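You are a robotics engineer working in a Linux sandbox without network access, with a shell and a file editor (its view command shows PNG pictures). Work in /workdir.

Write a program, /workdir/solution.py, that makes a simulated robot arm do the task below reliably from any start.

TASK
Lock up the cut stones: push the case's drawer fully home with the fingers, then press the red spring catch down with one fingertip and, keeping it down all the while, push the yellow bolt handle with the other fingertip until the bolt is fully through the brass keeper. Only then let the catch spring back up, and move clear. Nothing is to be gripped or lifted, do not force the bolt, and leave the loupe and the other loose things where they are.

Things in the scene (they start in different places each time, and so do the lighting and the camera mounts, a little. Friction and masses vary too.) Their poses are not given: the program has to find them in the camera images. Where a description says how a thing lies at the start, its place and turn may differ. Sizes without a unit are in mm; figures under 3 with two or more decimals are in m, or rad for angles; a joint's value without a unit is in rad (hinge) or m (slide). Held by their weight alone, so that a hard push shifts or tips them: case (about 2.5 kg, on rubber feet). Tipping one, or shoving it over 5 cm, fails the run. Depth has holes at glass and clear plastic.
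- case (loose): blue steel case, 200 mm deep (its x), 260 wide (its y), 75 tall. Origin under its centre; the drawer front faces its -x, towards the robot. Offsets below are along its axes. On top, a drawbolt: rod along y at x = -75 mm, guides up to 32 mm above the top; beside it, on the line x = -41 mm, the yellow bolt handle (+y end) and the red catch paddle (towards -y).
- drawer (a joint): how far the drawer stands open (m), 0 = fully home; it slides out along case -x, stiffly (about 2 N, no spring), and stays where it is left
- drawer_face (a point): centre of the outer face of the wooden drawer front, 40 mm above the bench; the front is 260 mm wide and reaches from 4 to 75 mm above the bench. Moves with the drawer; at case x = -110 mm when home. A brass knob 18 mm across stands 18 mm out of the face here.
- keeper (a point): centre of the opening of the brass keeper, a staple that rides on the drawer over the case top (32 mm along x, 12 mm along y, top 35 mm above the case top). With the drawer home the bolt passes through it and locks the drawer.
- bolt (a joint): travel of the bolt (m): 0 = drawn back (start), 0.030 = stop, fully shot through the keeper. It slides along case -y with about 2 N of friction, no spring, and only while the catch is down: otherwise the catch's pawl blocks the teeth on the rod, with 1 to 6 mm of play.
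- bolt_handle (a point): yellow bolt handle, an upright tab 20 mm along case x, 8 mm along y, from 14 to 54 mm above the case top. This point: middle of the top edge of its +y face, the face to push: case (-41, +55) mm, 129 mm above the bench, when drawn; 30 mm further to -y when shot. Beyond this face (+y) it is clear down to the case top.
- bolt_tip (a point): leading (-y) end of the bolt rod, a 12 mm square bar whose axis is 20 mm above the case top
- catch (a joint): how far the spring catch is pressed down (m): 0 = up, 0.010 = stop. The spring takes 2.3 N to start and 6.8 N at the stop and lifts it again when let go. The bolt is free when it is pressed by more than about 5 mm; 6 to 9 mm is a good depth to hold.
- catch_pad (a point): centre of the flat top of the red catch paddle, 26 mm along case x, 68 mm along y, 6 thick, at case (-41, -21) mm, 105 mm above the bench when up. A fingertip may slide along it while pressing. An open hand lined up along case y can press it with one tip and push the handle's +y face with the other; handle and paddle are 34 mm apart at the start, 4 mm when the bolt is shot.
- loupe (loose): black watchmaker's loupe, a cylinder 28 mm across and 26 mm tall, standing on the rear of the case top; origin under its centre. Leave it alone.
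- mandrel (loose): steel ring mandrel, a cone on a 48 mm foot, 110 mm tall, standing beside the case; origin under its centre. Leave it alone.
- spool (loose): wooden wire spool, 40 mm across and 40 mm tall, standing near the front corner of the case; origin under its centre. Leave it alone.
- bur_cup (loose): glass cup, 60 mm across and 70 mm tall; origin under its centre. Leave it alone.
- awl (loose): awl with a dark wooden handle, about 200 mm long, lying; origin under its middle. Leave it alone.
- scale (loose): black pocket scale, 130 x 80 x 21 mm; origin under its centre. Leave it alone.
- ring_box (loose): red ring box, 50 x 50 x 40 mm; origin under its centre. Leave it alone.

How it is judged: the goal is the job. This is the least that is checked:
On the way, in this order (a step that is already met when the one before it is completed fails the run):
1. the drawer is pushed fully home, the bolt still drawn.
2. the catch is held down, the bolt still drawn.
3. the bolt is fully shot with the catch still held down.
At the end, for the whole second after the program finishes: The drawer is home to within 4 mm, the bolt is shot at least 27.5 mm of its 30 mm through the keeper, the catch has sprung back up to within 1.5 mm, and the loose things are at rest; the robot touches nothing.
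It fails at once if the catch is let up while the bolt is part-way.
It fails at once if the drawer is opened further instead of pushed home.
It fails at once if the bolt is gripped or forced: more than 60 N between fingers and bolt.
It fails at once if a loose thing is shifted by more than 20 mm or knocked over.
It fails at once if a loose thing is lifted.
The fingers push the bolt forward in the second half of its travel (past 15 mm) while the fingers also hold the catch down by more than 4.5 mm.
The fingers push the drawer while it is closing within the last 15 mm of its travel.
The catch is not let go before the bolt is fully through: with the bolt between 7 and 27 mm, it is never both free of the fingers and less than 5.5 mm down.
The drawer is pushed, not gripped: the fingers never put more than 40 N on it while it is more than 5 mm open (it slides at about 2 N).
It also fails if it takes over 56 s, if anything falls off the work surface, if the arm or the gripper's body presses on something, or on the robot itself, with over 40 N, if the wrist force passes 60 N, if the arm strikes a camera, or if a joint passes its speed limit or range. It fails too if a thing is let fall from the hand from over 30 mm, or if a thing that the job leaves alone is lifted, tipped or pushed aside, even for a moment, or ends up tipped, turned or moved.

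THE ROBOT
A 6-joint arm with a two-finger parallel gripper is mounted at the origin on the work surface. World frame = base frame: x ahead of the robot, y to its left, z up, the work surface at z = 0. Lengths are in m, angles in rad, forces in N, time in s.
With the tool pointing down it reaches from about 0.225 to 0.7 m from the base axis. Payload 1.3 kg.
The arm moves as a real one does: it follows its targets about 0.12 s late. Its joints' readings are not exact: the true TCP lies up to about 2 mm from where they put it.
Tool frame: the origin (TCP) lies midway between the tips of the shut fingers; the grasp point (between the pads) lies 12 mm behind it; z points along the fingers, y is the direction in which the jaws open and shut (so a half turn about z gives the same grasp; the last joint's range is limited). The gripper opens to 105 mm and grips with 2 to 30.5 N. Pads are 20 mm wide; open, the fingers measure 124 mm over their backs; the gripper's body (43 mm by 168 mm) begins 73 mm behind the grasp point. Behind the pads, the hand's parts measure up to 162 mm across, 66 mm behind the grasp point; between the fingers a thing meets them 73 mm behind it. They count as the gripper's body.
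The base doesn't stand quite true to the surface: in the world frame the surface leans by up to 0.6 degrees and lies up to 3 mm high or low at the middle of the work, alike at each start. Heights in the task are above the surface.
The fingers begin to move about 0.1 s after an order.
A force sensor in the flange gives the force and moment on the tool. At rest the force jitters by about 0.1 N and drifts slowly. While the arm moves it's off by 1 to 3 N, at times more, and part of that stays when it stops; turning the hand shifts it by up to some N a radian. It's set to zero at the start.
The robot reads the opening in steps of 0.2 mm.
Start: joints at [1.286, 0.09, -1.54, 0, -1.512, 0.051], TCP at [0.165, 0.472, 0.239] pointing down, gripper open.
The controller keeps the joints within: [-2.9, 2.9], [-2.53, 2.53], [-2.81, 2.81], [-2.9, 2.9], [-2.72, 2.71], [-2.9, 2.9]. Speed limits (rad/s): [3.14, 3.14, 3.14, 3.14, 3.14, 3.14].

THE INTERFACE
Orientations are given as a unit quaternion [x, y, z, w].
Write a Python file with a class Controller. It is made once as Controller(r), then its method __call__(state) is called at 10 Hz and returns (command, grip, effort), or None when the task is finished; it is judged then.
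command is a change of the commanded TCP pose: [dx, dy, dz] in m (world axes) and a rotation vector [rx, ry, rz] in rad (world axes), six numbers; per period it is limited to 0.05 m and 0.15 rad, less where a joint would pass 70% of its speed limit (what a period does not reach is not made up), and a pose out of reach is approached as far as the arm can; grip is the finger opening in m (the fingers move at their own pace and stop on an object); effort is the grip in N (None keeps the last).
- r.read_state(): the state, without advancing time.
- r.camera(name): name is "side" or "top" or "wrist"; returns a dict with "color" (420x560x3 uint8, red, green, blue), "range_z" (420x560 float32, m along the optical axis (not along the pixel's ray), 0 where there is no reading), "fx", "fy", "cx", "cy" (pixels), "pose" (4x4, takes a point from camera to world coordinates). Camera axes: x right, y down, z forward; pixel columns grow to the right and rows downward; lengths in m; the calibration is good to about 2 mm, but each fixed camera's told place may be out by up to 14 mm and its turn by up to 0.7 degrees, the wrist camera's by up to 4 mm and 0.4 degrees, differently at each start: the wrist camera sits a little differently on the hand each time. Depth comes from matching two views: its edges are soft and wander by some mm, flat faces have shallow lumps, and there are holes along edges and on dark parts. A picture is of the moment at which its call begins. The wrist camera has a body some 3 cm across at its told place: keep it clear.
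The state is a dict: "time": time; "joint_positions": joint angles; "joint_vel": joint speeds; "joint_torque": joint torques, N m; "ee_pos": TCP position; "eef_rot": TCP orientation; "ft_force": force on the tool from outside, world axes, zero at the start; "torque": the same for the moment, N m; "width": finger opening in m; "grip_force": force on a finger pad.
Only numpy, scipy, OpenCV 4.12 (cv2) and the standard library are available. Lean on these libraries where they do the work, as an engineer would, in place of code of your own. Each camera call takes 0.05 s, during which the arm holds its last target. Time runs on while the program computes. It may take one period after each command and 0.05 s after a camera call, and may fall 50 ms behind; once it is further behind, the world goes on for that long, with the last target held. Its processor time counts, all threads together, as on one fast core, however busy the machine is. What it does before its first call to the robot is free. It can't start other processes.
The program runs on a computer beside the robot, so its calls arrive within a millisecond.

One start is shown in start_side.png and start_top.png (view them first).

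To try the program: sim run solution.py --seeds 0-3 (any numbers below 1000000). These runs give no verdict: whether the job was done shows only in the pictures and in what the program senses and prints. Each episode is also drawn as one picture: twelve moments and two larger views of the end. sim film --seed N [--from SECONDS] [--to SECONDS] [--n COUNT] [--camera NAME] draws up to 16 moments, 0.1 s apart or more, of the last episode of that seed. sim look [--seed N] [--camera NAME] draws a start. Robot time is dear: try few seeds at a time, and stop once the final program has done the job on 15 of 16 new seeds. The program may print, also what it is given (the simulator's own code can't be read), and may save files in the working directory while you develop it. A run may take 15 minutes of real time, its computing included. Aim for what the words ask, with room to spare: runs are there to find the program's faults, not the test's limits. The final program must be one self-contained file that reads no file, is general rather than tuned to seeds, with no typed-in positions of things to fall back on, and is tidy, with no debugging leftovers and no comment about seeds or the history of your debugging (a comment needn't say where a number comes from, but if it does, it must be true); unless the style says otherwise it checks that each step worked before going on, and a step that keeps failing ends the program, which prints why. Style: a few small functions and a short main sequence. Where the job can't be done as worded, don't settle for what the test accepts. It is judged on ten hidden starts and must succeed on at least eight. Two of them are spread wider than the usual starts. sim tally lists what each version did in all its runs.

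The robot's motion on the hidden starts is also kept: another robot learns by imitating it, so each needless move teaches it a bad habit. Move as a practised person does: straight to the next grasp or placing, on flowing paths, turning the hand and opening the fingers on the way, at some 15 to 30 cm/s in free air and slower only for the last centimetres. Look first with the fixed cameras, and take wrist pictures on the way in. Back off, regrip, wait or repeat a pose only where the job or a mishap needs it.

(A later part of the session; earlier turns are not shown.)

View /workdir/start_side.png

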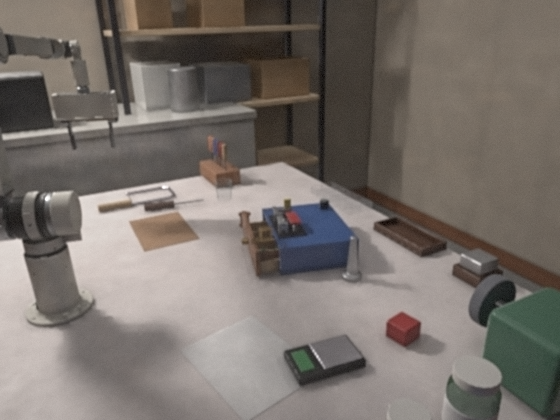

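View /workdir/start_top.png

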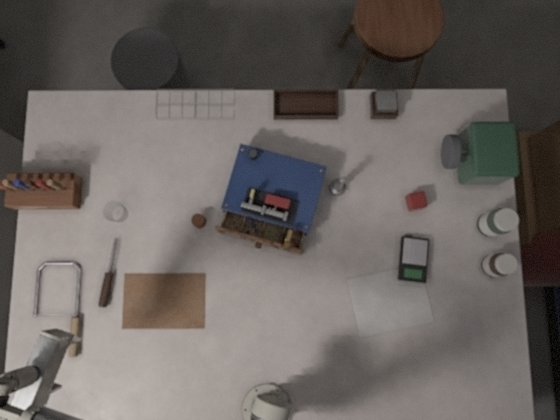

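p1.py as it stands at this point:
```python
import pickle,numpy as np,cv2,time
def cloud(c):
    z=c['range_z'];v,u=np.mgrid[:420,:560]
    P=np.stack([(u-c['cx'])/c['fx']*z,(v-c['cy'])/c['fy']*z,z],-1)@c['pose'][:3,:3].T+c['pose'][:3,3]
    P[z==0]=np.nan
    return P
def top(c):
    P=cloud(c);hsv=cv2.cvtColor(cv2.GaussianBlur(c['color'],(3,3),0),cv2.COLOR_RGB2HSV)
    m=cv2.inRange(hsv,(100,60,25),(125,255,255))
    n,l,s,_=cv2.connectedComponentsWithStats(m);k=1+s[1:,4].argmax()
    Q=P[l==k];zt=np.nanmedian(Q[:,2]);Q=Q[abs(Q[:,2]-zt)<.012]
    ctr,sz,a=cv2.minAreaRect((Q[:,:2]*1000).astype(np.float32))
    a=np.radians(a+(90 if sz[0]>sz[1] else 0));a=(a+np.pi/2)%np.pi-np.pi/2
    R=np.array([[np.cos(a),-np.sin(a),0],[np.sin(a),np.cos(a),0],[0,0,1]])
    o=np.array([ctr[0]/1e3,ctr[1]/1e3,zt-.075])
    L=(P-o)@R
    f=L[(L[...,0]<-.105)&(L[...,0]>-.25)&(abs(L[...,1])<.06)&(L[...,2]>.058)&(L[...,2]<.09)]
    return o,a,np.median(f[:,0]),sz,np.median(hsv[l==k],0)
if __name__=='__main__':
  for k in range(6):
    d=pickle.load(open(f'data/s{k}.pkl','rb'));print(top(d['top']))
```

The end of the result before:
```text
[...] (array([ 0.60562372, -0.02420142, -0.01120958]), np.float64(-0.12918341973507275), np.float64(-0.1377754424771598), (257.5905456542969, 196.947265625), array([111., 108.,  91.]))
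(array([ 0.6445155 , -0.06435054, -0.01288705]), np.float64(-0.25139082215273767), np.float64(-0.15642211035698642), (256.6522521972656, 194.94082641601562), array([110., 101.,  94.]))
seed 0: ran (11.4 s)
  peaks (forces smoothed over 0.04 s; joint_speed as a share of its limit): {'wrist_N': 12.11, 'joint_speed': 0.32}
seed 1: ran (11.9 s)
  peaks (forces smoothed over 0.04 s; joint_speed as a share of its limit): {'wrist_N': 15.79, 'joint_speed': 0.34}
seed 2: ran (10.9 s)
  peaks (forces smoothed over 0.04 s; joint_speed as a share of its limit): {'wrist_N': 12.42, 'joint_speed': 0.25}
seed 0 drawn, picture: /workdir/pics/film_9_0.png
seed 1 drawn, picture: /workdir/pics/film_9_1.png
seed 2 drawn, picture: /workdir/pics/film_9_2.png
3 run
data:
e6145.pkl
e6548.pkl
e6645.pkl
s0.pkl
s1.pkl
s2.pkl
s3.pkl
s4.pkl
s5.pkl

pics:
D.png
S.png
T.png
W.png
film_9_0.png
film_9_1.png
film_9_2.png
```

```bash
cd /workdir; cat > v2.py <<'E'
import pickle,numpy as np,cv2,sys
from p1 import cloud
np.set_printoptions(precision=1,suppress=True,linewidth=150)
from scipy.spatial.transform import Rotation as Rot
log,pics,est=pickle.load(open(sys.argv[1],'rb'))
o,a=est[0]*[1,1,0],est[1];R=Rot.from_euler('z',a).as_matrix()
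for st,p in log: print(round(st['time'],2),(p-o)@R*1e3,(st['ee_pos']-o)@R*1e3,st['ft_force']@R,round(st['width']*1e3,1))
A=[c['color'] for c,_ in pics];D=[]
for c,_ in pics:
    P=cloud(c);h=cv2.applyColorMap(np.clip((np.nan_to_num(P[...,2])+.02)/.18*255,0,255).astype(np.uint8),cv2.COLORMAP_TURBO)[...,::-1].copy();h[c['range_z']==0]=0;D.append(h)
for n,L in(('A',A),('D',D)):
    L=L+[L[0]*0]*(12-len(L))
    cv2.imwrite(f'pics/{n}.png',np.vstack([np.hstack(L[i:i+3]) for i in(0,3,6,9)])[...,::-1])
E
python3 v2.py data/e6645.pkl
```

View /workdir/pics/A.png

View /workdir/pics/D.png

View /workdir/pics/film_9_0.png

```text
0.0 [-657.4  358.6  237.8] [-660.1  360.8  238.2] [0. 0. 0.] 105.1
0.15 [-649.7  352.4  236.6] [-660.1  360.8  238.2] [-0.3  0.1  0. ] 105.1
0.25 [-637.4  342.5  234.7] [-657.7  359.8  238.6] [-0.4  0.7 -0.1] 90.9
0.35 [-621.1  329.4  232.2] [-650.3  353.7  237.4] [-1.   2.4  1.1] 70.9
0.45 [-601.3  313.4  229.2] [-638.1  343.6  235.3] [0.5 0.8 1. ] 65.6
0.55 [-578.5  294.9  225.7] [-622.   330.8  232.9] [ 0.1  1.  -1.8] 65.1
0.65 [-553.1  274.5  221.9] [-602.5  315.2  230.1] [-0.2  2.   0.2] 65.1
0.75 [-525.7  252.4  217.7] [-579.9  297.1  226.7] [-0.3 -1.9  1.2] 65.1
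0.85 [-496.8  229.1  213.3] [-554.7  276.9  223. ] [ 3.2 -1.4  0.3] 65.1
0.95 [-466.9  204.9  208.7] [-527.5  255.1  218.9] [ 2.6 -1.7 -1.3] 65.1
1.05 [-436.5  180.4  204.1] [-498.8  232.1  214.6] [3.6 0.1 0.5] 65.1
1.15 [-406.1  155.9  199.5] [-469.   208.2  210.2] [ 5.3 -0.1 -0.1] 65.1
1.25 [-376.2  131.7  194.9] [-438.7  183.8  205.6] [ 4.5 -1.1  0.1] 65.1
1.35 [-347.3  108.4  190.5] [-408.4  159.3  201.2] [ 4.4 -0.2 -3.1] 65.1
1.45 [-320.    86.3  186.3] [-378.6  135.2  198.7] [ 7.  -3.8  0.6] 65.1
1.55 [-294.6   65.9  182.4] [-351.   110.6  192.6] [ 6.1 -1.7  0.3] 65.1
1.65 [-271.8   47.4  179. ] [-324.    88.3  188.2] [ 7.2 -2.1  1.6] 65.1
1.8 [-251.9   31.4  175.9] [-294.5   63.8  183.4] [ 5.9 -3.3 -0.5] 65.1
1.9 [-235.6   18.3  173.5] [-275.3   48.7  181. ] [ 8.6 -4.5  0. ] 65.1
2.0 [-223.4    8.4  171.6] [-255.8   33.   178.1] [ 8.3 -5.3  0.2] 65.1
2.15 [-215.7    2.2  170.4] [-236.5   17.1  174.7] [ 6.9 -4.8 -0.7] 65.1
2.25 [-213.   -0.  170.] [-225.9    9.5  173.1] [ 8.6 -5.6  0.8] 65.1
2.35 [-213.    -0.   166.7] [-217.7    3.3  171.5] [ 8.7 -6.1 -0.6] 65.1
2.5 [-213.    -0.   157.7] [-213.3    0.2  169.9] [ 8.  -6.2 -0.1] 65.1
2.6 [-213.    -0.   144.5] [-211.4    0.8  168.5] [ 8.3 -6.4  0.6] 65.1
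2.7 [-213.    -0.   128.5] [-210.6    1.1  161. ] [ 8.  -5.4 -0.2] 65.1
2.8 [-213.   -0.  111.] [-211.5    0.8  147. ] [ 9.2 -5.8 -0.9] 65.1
2.9 [-213.    -0.    93.5] [-212.     0.6  130.7] [ 9.1 -6.5  0.6] 65.1
3.05 [-213.    -0.    77.5] [-212.7    0.3  110.1] [ 8.6 -6.8  1.2] 65.1
3.15 [-213.    -0.    64.3] [-211.9    0.6   96.2] [ 8.6 -5.8 -0.2] 65.1
3.25 [-213.    -0.    55.3] [-212.4    0.5   80.2] [ 8.6 -6.4  0.4] 65.1
3.35 [-213.   -0.   52.] [-212.8    0.3   66.6] [ 8.3 -7.3  0.1] 65.1
3.45 [-213.   -0.   52.] [-213.1    0.2   57.2] [ 7.8 -6.2  0.3] 65.1
3.55 [-213.   -0.   52.] [-213.1    0.1   53.1] [ 8.4 -6.2 -0.5] 65.1
3.65 [-213.   -0.   52.] [-212.8    0.1   52.6] [ 8.  -6.  -0.1] 65.1
3.75 [-213.   -0.   52.] [-212.7    0.1   52.6] [ 8.2 -5.9 -0.4] 65.1
3.85 [-208.    0.   52.] [-212.7    0.1   52.6] [ 8.  -6.  -0.1] 65.1
4.0 [-203.   -0.   52.] [-212.7   -0.1   52. ] [ 7.3 -5.7  0.2] 65.1
4.1 [-198.    0.   52.] [-210.5   -0.7   50.2] [ 8.2 -6.4 -0.2] 65.1
4.2 [-193.    0.   52.] [-204.7   -0.5   50.8] [ 8.7 -6.3  0.4] 65.1
4.3 [-188.    0.   52.] [-198.9   -0.2   51.5] [ 8.5 -6.2  0.1] 65.1
4.4 [-183.    0.   52.] [-193.6   -0.1   51.9] [ 7.3 -6.  -0.1] 65.1
4.5 [-178.    0.   52.] [-188.4   -0.    52.1] [ 8.3 -6.  -0.3] 65.1
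4.6 [-173.    0.   52.] [-183.4    0.    52.2] [ 8.5 -5.4  0.2] 65.1
4.7 [-168.    0.   52.] [-179.     0.    52.1] [ 5.3 -6.7  1.9] 65.1
4.8 [-163.    0.   52.] [-173.8    0.1   52.1] [ 5.3 -6.2  0.9] 65.1
4.9 [-158.    0.   52.] [-168.7    0.2   52.1] [ 5.9 -5.8  1.3] 65.1
5.0 [-153.    0.   52.] [-163.6    0.2   52.1] [ 5.9 -5.6  1. ] 65.1
5.1 [-148.   -0.   52.] [-158.6    0.3   52.1] [ 4.7 -5.2  0.1] 65.1
5.2 [-146.8    0.    52. ] [-153.5    0.3   52.1] [ 5.6 -5.5  0.1] 65.1
5.3 [-145.6    0.    52. ] [-148.9    0.4   52.1] [ 6.7 -4.3 -0.2] 65.1
5.4 [-144.4    0.    52. ] [-146.8    0.4   52.1] [ 5.6 -3.6 -0.4] 65.1
5.5 [-143.2    0.    52. ] [-145.8    0.4   52.1] [ 5.7 -4.1 -0.2] 65.1
5.6 [-142.    0.   52.] [-144.7    0.3   52.1] [ 5.7 -4.1 -0.2] 65.1
5.7 [-140.8    0.    52. ] [-143.5    0.2   52.1] [ 5.8 -3.9 -0.3] 65.1
5.8 [-139.6    0.    52. ] [-142.2    0.2   52.1] [ 6.  -3.7 -0.5] 65.1
5.9 [-138.4    0.    52. ] [-141.     0.1   52.2] [ 6.1 -4.1 -0.2] 65.1
6.0 [-137.2    0.    52. ] [-139.8    0.1   52.2] [ 6.4 -3.3 -0.2] 65.1
6.1 [-136.    0.   52.] [-138.6    0.1   52.2] [ 5.9 -3.2 -0.6] 65.1
6.2 [-134.8    0.    52. ] [-137.3    0.    52.2] [ 6.  -3.8 -0.5] 65.1
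6.3 [-133.6    0.    52. ] [-136.1    0.    52.2] [ 5.7 -4.1 -0.8] 65.1
6.4 [-132.4    0.    52. ] [-134.9    0.    52.2] [ 5.9 -3.8 -1.1] 65.1
6.5 [-131.2    0.    52. ] [-133.7   -0.    52.2] [ 5.6 -3.9 -0.8] 65.1
6.6 [-130.    0.   52.] [-132.5   -0.    52.2] [ 5.8 -4.1 -0.8] 65.1
6.7 [-128.8    0.    52. ] [-131.3   -0.    52.2] [ 6.3 -3.5 -0.7] 65.1
6.8 [-127.6    0.    52. ] [-130.1   -0.    52.2] [ 5.6 -3.8 -1. ] 65.1
6.9 [-126.4    0.    52. ] [-129.    -0.    52.2] [ 4.2 -3.8  0.3] 65.1
7.0 [-126.4    0.    52. ] [-128.9   -0.    52.2] [-0.1 -3.8  3. ] 65.1
7.1 [-126.4    0.    52. ] [-128.8   -0.    52.2] [-2.9 -4.4  5.1] 65.1
7.2 [-126.4    0.    52. ] [-128.8   -0.    52.3] [-3.1 -4.6  5.1] 65.1
7.3 [-126.4    0.    52. ] [-128.8   -0.    52.3] [-3.  -4.6  5.1] 65.1
7.4 [-127.9   -0.    53.2] [-128.8   -0.    52.3] [-3.  -4.8  5.2] 65.1
7.55 [-131.4    0.    56. ] [-128.8   -0.    52.3] [-2.6 -4.6  5. ] 65.1
7.65 [-134.8    0.    58.7] [-128.9   -0.1   52.3] [ 1.4 -3.8  0.2] 65.1
7.75 [-136.4   -0.    60. ] [-129.2   -0.7   54.6] [ 7.8 -5.8 -0.1] 65.1
7.85 [-136.4   -0.    63.9] [-131.    -1.3   58.6] [ 8.7 -5.8  0.3] 65.1
7.95 [-136.4   -0.    74.1] [-133.7   -2.    60.8] [ 8.1 -6.  -0.1] 65.1
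8.05 [-136.4   -0.    88.5] [-135.6   -1.9   64.4] [ 8.3 -5.4 -1. ] 65.1
8.15 [-136.4   -0.   105. ] [-138.4   -2.    71.6] [ 7.4 -7.  -1. ] 65.1
8.25 [-136.4   -0.   121.5] [-137.9   -1.3   86. ] [ 8.8 -6.8 -0.4] 65.1
8.35 [-136.4   -0.   135.9] [-137.    -0.7  103.1] [ 7.8 -7.7  0.6] 65.1
8.5 [-136.4   -0.   146.1] [-136.4   -0.4  123. ] [ 8.4 -5.7 -0.4] 65.1
8.6 [-136.4   -0.   150. ] [-136.9   -0.4  134. ] [ 8.9 -6.7 -0.9] 65.1
8.7 [-132.5    1.3  150. ] [-136.1   -0.1  144.8] [ 8.5 -6.7  0.6] 65.1
8.85 [-122.5    4.7  150. ] [-135.7    0.2  150.8] [ 7.5 -6.  -1.2] 65.1
8.95 [-108.2    9.5  150. ] [-131.7    1.6  153.7] [ 6.5 -7.5 -0.2] 65.1
9.05 [-91.9  15.  150. ] [-122.3    4.8  153.9] [ 7.2 -7.4  0.3] 65.1
9.15 [-75.5  20.5 150. ] [-108.8    9.3  153.8] [ 8.6 -5.9  0.4] 65.1
9.3 [-61.3  25.3 150. ] [-90.3  15.5 153.4] [ 7.6 -6.8 -0.7] 65.1
9.4 [-51.2  28.7 150. ] [-76.7  20.1 153.8] [ 7.  -6.8  1.2] 65.1
9.5 [-47.4  30.  150. ] [-62.6  24.8 153.8] [ 7.8 -6.1  0.2] 65.1
9.6 [-47.4  30.  150. ] [-52.4  28.2 153.4] [ 9.8 -6.3  1.3] 65.1
9.75 [-47.4  30.  150. ] [-47.4  30.  152.2] [ 8.3 -6.6 -0. ] 65.1
9.85 [-47.4  30.  150. ] [-47.4  30.  151.4] [ 8.4 -6.1  0.4] 65.1
9.95 [-47.4  30.  150. ] [-47.5  30.  151.1] [ 8.2 -6.2  0.4] 65.1
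10.05 [-47.4  30.  150. ] [-47.5  30.  150.7] [ 8.1 -6.2  0. ] 65.1
```

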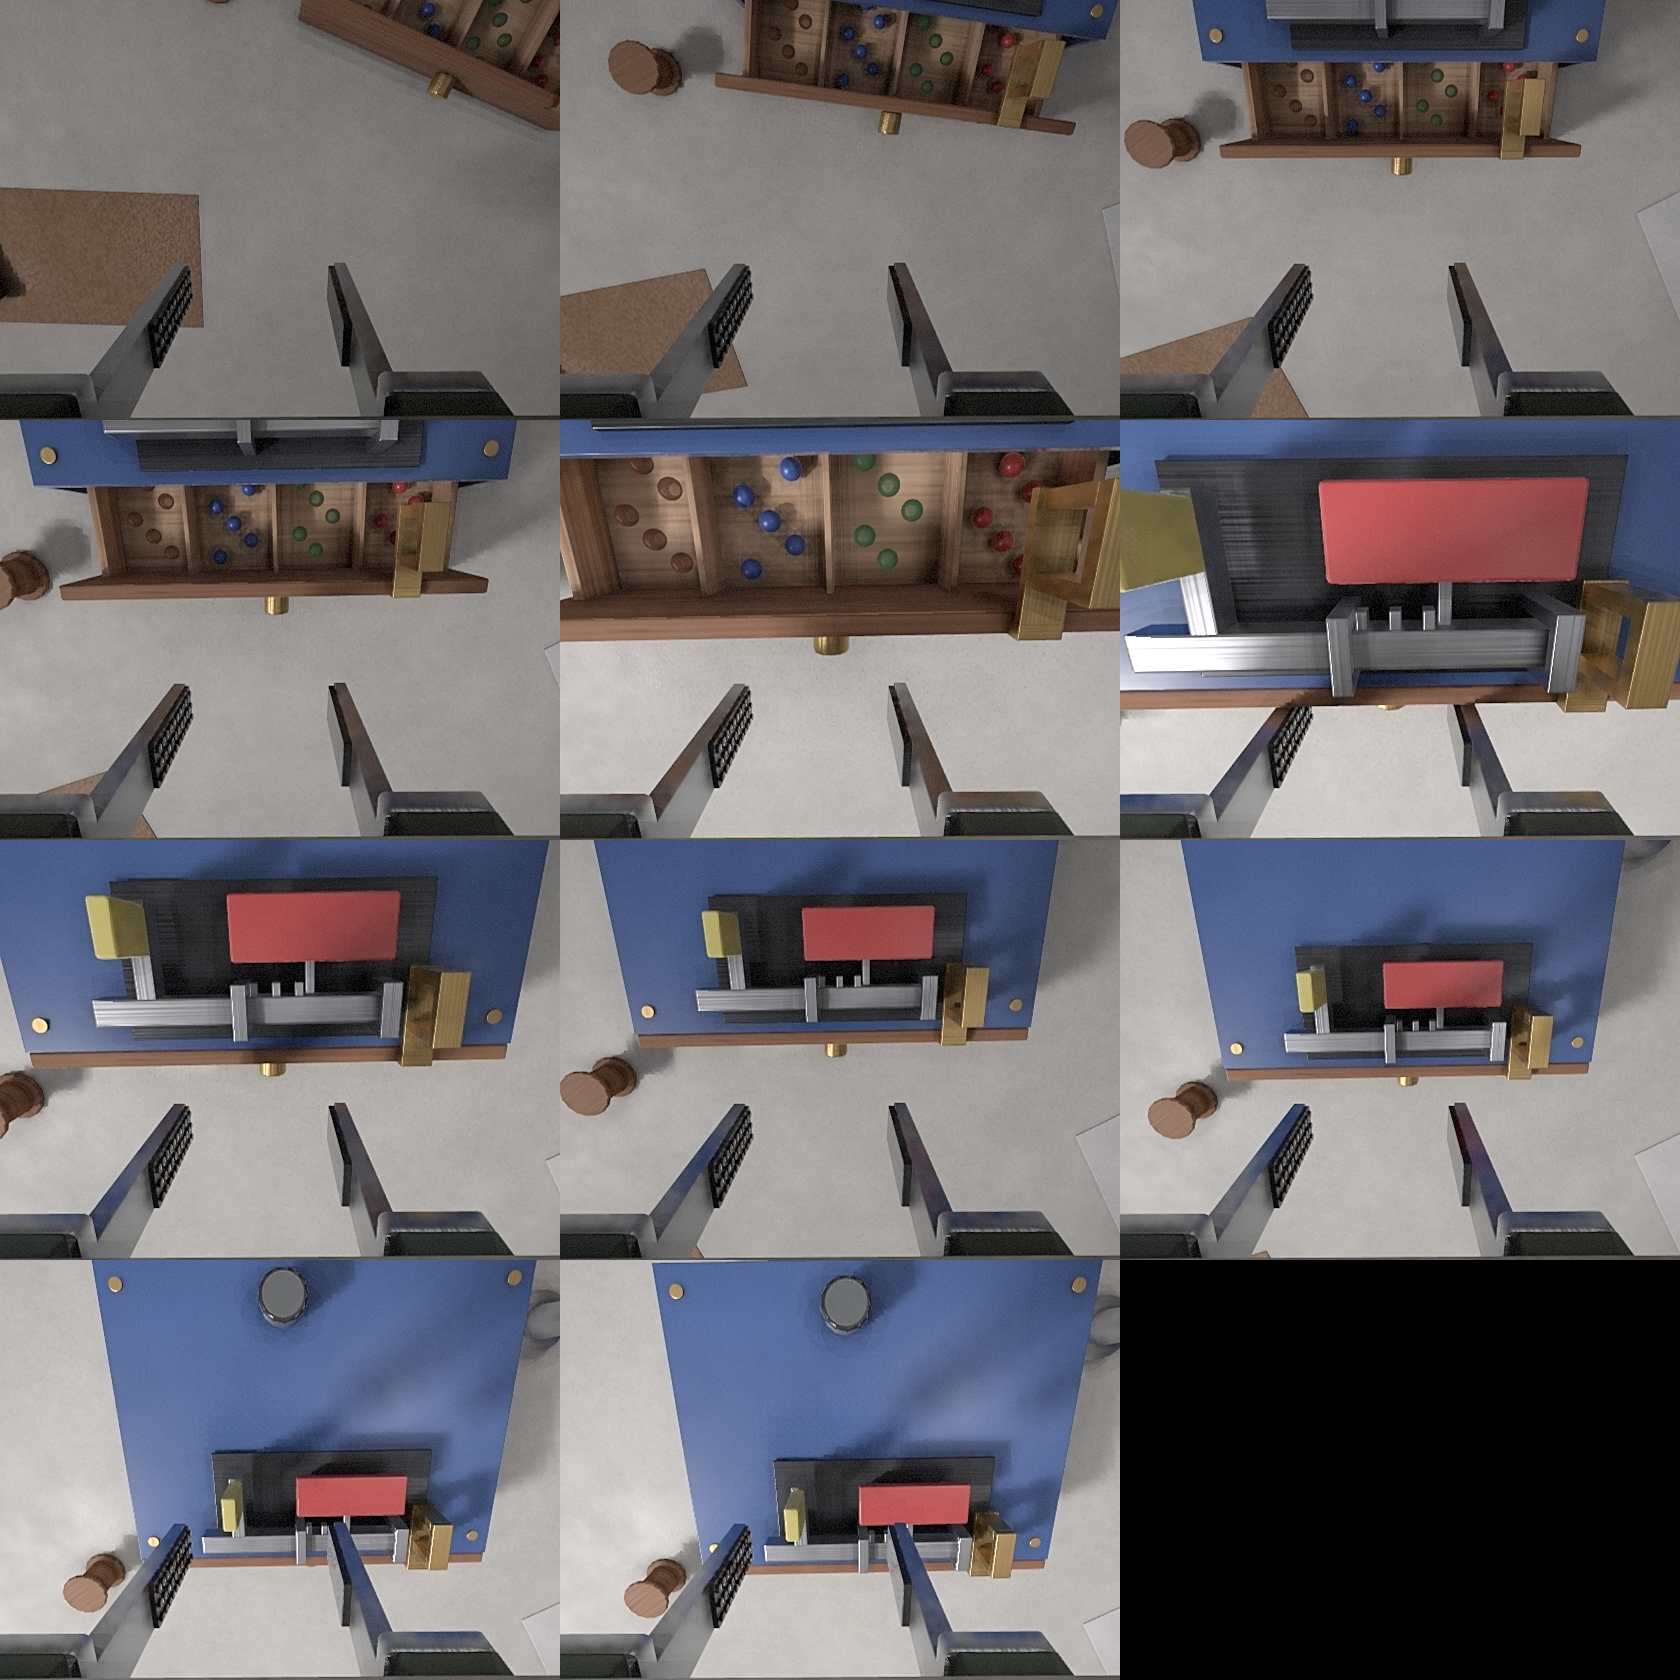

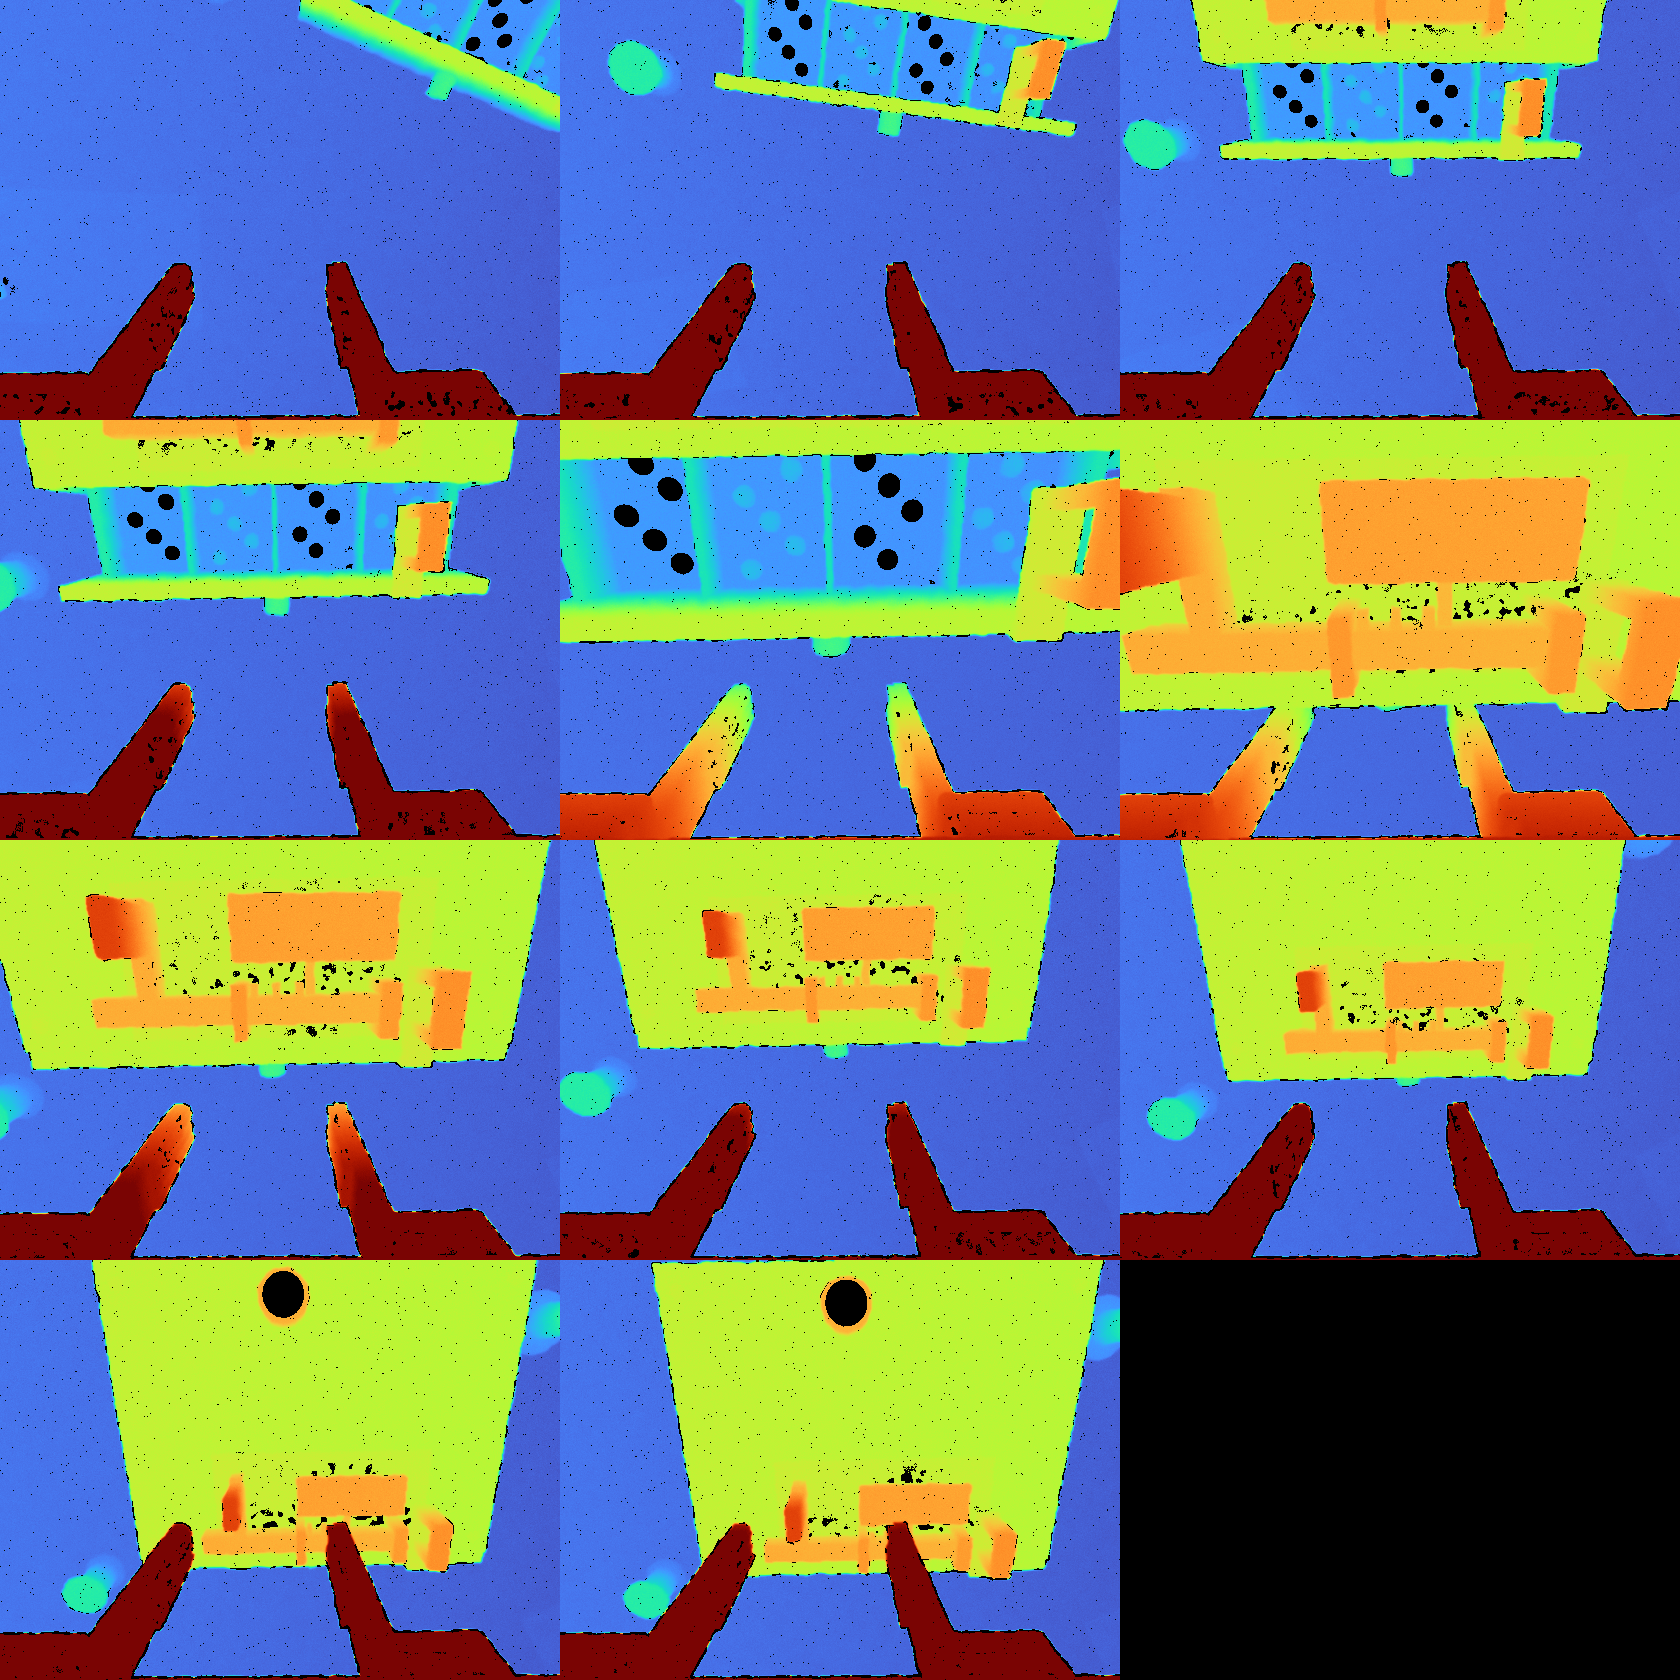

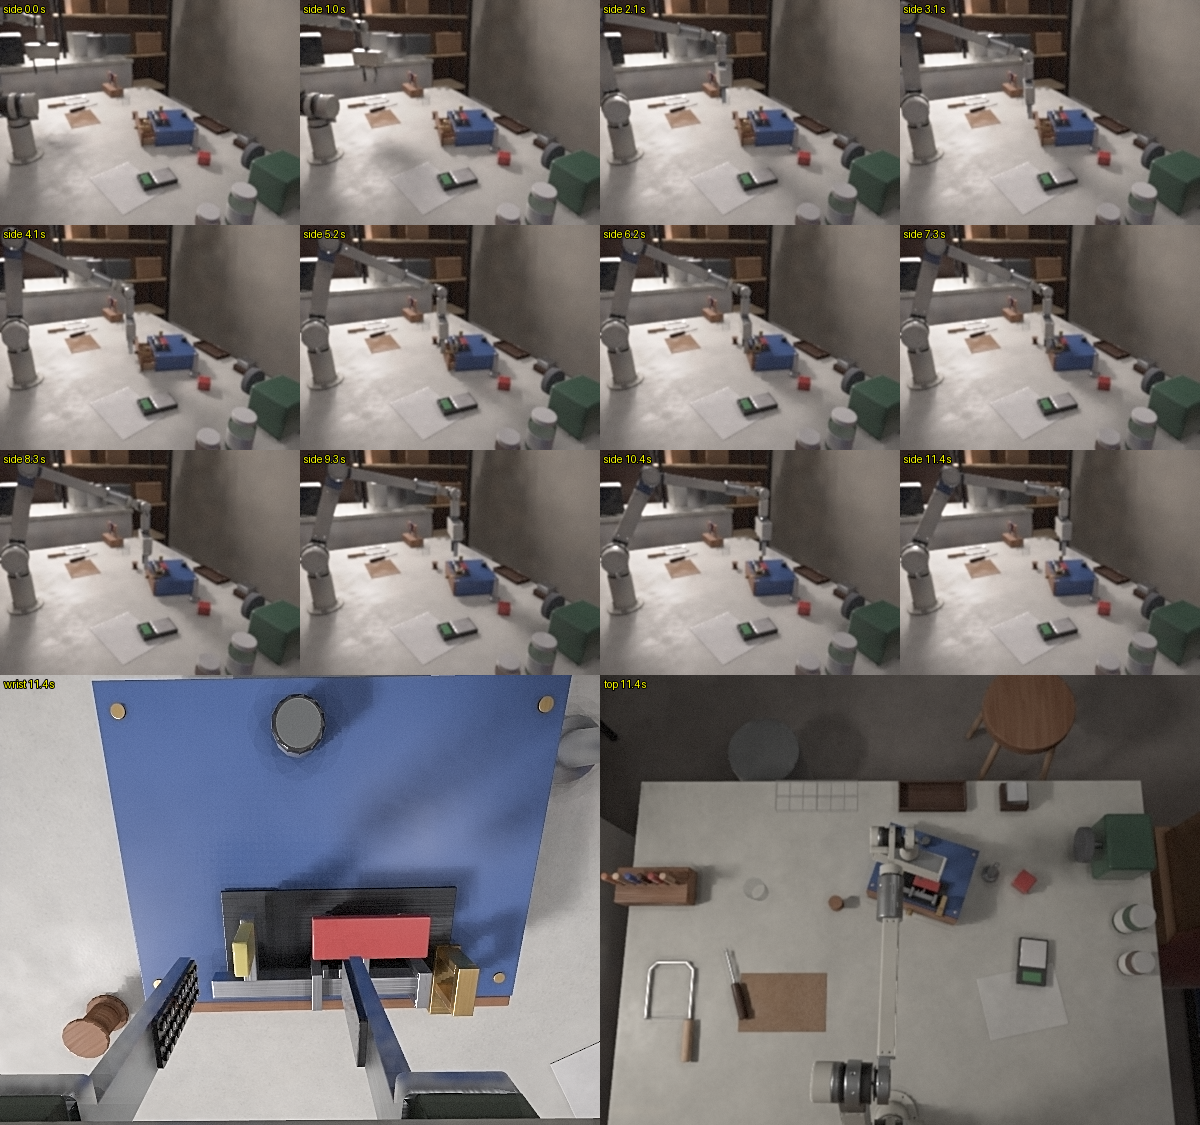

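```bash
cd /workdir; cat > v3.py <<'E'
import pickle,numpy as np,cv2,sys,glob
from p1 import cloud
np.set_printoptions(precision=1,suppress=True,linewidth=150)
from scipy.spatial.transform import Rotation as Rot
for f in sorted(glob.glob('data/e*.pkl')):
  log,pics,est=pickle.load(open(f,'rb'));print(f,est[2])
  o,a=est[0]*[1,1,0],est[1];R=Rot.from_euler('z',a).as_matrix()
  for i,(c,st) in enumerate(pics):
    L=(cloud(c)-o)@R*1e3
    hsv=cv2.cvtColor(c['color'],cv2.COLOR_RGB2HSV)
    red=((hsv[...,0]<6)|(hsv[...,0]>170))&(hsv[...,1]>90)&(abs(L[...,2]-105)<12)
    yel=(hsv[...,0]>22)&(hsv[...,0]<36)&(hsv[...,1]>70)&(L[...,2]>115)&(L[...,2]<140)&(abs(L[...,1]-50)<40)
    s=''
    if red.sum()>500:
        n,l,ss,_=cv2.connectedComponentsWithStats(cv2.morphologyEx(red.astype(np.uint8),cv2.MORPH_CLOSE,np.ones((5,5))));m=(l==1+ss[1:,4].argmax())&red
        Q=L[m];z=np.median(Q[:,2]);r=cv2.minAreaRect(Q[abs(Q[:,2]-z)<2,:2].astype(np.float32));s+=f'pad {np.array(r[0])} {np.array(r[1])} {r[2]:.1f} z {z:.1f} {np.median(hsv[m],0)}'
        if yel.sum()>50: s+=f' yel {np.percentile(L[yel],[2,98],axis=0).T.ravel()} {np.median(hsv[yel],0)}'
    F=L[(abs(L[...,1])<60)&(abs(L[...,2]-75)<7)&(L[...,0]<-90)&(abs(L[...,1])<20)]
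    if len(F): s+=f' front {np.percentile(F[:,0],1):.1f} z {np.median(F[:,2]):.1f}'
    print(i,(st['ee_pos']-o)@R*1e3,s)
  c,st=pics[2];Rt=Rot.from_quat(st['eef_rot']).as_matrix();L=(cloud(c)-st['ee_pos'])@Rt*1e3
  for sg in(1,-1):
    Q=L[(L[...,2]<10)&(L[...,2]>-70)&(L[...,1]*sg>0)]
    print('tip',np.percentile(Q[:,2],[99,99.8]))
    for z in(-3,-10,-20,-30,-45):
        q=Q[abs(Q[:,2]-z)<2];print(z,np.percentile(q[:,0],[3,50,90]),np.percentile(q[:,1],[3,50,97]))
  X=np.array([np.r_[(s['ee_pos']-o)@R*1e3,s['ft_force']@R] for s,_ in log]);print('stop',X[X[:,3].argmin()])
E
python3 v3.py
```

```text
data/e6145.pkl -0.1467186272382495
0 [-228.9  138.7  188.1]  front -148.8 z 76.6
1 [-209.7   52.7  177.8]  front -148.9 z 76.8
2 [-198.5    5.6  171.6]  front -149.0 z 76.8
3 [-195.6   -0.1  130.8]  front -148.9 z 76.8
4 [-196.3   -0.1   52.6]  front -149.0 z 76.9
5 [-118.7    0.1   52.1] pad [-40.9 -42.4] [25.5 67.9] 0.8 z 106.5 [  0. 139. 222.] yel [-50.5 -32.6  25.2  32.7 115.7 132.2] [ 26. 103. 195.] front -112.2 z 76.7
6 [-126.5    0.4  102.8] pad [-40.9 -41.9] [25.4 67.7] 1.0 z 106.5 [179. 139. 197.] yel [-50.4 -32.8  25.4  32.8 116.1 132.3] [ 26.  98. 205.] front -110.7 z 76.8
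7 [-125.3    0.1  144.7] pad [-40.9 -42. ] [25.  67.7] 1.0 z 106.5 [179. 139. 176.] yel [-50.7 -32.8  25.7  32.9 123.5 132.3] [ 26.  97. 189.] front -110.6 z 76.7
8 [-98.3   7.7 152.9] pad [-40.9 -41.8] [25.6 67.1] 1.1 z 106.4 [179. 138. 180.] yel [-50.6 -32.3  25.5  33.  124.2 132.4] [ 26.  95. 192.] front -110.8 z 76.7
9 [-41.9  27.  152.2] pad [-40.6 -42.2] [26.5 66.9] 1.3 z 106.3 [179. 135. 189.] yel [-50.  -31.4  25.8  33.  116.  132. ] [ 26.  95. 200.] front -111.9 z 76.5
10 [-36.8  29.8 150.5] pad [-40.3 -41.8] [25.7 66.9] 0.1 z 106.3 [179. 133. 190.] yel [-52.8 -31.2  25.5  33.5 116.4 132. ] [ 26.  96. 203.] front -112.1 z 76.5
tip [-0.4  7.8]
-3 [-22.8   6.7   7.8] [27.4 34.3 41.1]
-10 [-14.8   7.6   8.3] [29.5 32.2 37.6]
-20 [-20.6   7.3   8.3] [29.6 32.3 39.5]
-30 [-21.5   7.4   8.3] [29.4 32.5 41. ]
-45 [-9.1  4.5  8.2] [29.7 31.6 39.1]
tip [-1.8  6.2]
-3 [-37.9   4.9   7.8] [-51.2 -37.9 -35.2]
-10 [-14.6   4.1   8.2] [-45.8 -35.8 -34.6]
-20 [-22.    4.2   8. ] [-51.6 -35.8 -34.7]
-30 [-12.8   4.9   8.2] [-46.8 -36.  -34.9]
-45 [-10.4   2.    8.1] [-44.6 -36.5 -34.9]
stop [-118.7    0.1   52.1  -17.9    2.6    9.2]
data/e6548.pkl -0.15494379359141225
0 [-293.    78.4  188.4]  front -174.8 z 75.6
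1 [-239.3   28.8  177.8]  front -174.6 z 76.9
2 [-208.8    2.8  171.4]  front -174.7 z 76.2
3 [-204.     0.6  130.7]  front -175.0 z 76.5
4 [-204.6    0.2   52.6]  front -174.8 z 77.5
5 [-134.6   -0.    52.1] pad [-59.1 -28.2] [67.7 26. ] 89.9 z 105.8 [  0. 131. 197.] yel [-67.6 -52.9  39.3  42.6 119.7 130.4] [ 23. 115. 118.] front -129.4 z 75.6
6 [-142.8   -0.4  103. ] pad [-58.9 -28. ] [67.1 25.8] 89.9 z 105.5 [  0. 136. 161.] yel [-67.1 -49.4  41.5  45.9 128.7 131.4] [ 23. 103. 189.] front -128.6 z 75.6
7 [-141.7    0.1  144.7] pad [-58.9 -28.1] [66.9 25.2] 89.1 z 105.3 [  0. 137. 151.] yel [-66.7 -48.9  40.3  46.1 123.5 131. ] [ 23. 107. 178.] front -126.8 z 75.5
8 [-114.9   10.9  153.7] pad [-59.1 -28.4] [66.8 25.3] 89.6 z 105.2 [  0. 135. 166.] yel [-66.2 -49.1  41.7  46.3 128.5 131. ] [ 23. 107. 191.] front -127.7 z 75.2
9 [-58.8  30.5 153.2] pad [-58.7 -28.5] [67.8 25.9] 89.4 z 105.0 [  0. 133. 151.] yel [-66.5 -49.2  41.8  47.6 126.3 130.7] [ 23. 108. 204.] front -129.5 z 75.1
10 [-53.2  30.2 150.6] pad [-58.9 -28.4] [66.9 27.1] 89.1 z 105.0 [  0. 133. 172.] yel [-67.2 -49.4  42.1  47.  127.3 130.7] [ 23. 109. 194.] front -131.1 z 75.2
tip [0.6 6.4]
-3 [-34.6   5.8   6.5] [33.2 36.7 43.1]
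-10 [-47.3   5.4   6.2] [32.9 36.  64.3]
-20 [-23.    5.4   6.3] [32.9 35.5 43.8]
-30 [-28.7   5.5   6.4] [32.7 35.9 54.7]
-45 [-12.3   0.2   6.2] [32.7 35.1 41.2]
tip [-0.8  5.3]
-3 [-31.5   3.2   6.4] [-63.4 -34.  -32.2]
-10 [-26.2   3.1   6.2] [-42.9 -32.8 -31.8]
-20 [-26.    3.5   6.2] [-45.5 -32.9 -31.7]
-30 [-18.8   3.5   6.5] [-50.2 -33.1 -31.7]
-45 [-12.   -0.    6.4] [-41.3 -34.6 -32.4]
stop [-134.6   -0.    52.1  -13.4   -3.3    4.8]
data/e6645.pkl -0.16296797735710378
0 [-324.    88.3  188.2]  front -175.0 z 76.5
1 [-255.8   33.   178.1]  front -174.5 z 77.4
2 [-217.7    3.3  171.5]  front -174.6 z 78.7
3 [-212.     0.6  130.7]  front -174.9 z 78.7
4 [-212.7    0.1   52.6]  front -175.0 z 77.6
5 [-128.8   -0.    52.3] pad [-51.5 -26.1] [26.2 67.9] 1.1 z 107.2 [  0. 132. 159.] yel [-61.4 -43.6  40.7  42.8 115.4 131.3] [ 24. 113. 114.] front -123.1 z 77.5
6 [-137.    -0.7  103.1] pad [-51.6 -25.7] [25.9 67.5] 0.6 z 107.3 [  0. 137. 156.] yel [-61.2 -43.7  41.4  48.8 115.9 133.3] [ 25. 104. 188.] front -120.7 z 77.9
7 [-136.1   -0.1  144.8] pad [-51.4 -25.3] [25.7 67.1] 1.1 z 107.4 [  0. 137. 156.] yel [-61.2 -43.2  42.1  49.3 116.4 133.4] [ 25. 104. 178.] front -121.0 z 78.0
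8 [-108.8    9.3  153.8] pad [-51.  -25.4] [25.8 66.6] 0.9 z 107.2 [  0. 132. 159.] yel [-60.6 -42.9  41.9  49.  116.9 133. ] [ 25. 101. 192.] front -121.0 z 77.7
9 [-52.4  28.2 153.4] pad [-50.9 -25.5] [26.2 66.8] 0.4 z 107.0 [  0. 135. 189.] yel [-60.1 -42.1  41.8  49.  116.  132.7] [ 25.  96. 202.] front -124.3 z 77.3
10 [-47.5  30.  150.7] pad [-51.2 -25.8] [26.7 67.1] 1.1 z 107.0 [  0. 136. 190.] yel [-60.2 -42.2  41.8  49.1 124.6 132.8] [ 25.   96.5 205. ] front -124.1 z 77.3
tip [0.6 7.9]
-3 [-83.9   5.9   7.9] [ 33.7  38.4 112.5]
-10 [-42.3   7.2   8.3] [33.3 36.9 49.2]
-20 [-32.8   7.    8. ] [33.3 36.4 45.6]
-30 [-15.1   7.2   8.1] [33.  35.8 44. ]
-45 [-11.9   6.2   7.8] [33.6 35.9 43.2]
tip [-2.6  5.5]
-3 [-78.6   5.2   7. ] [-50.  -33.6 -10.8]
-10 [-18.9   5.1   7.6] [-43.6 -32.1 -30.8]
-20 [-26.9   3.5   8. ] [-46.5 -32.1 -30.6]
-30 [-11.9   5.2   7.9] [-41.3 -31.9 -30.7]
-45 [-14.3   4.3   7.7] [-39.8 -32.  -30.5]
stop [-128.8   -0.    52.3   -3.1   -4.6    5.1]
```

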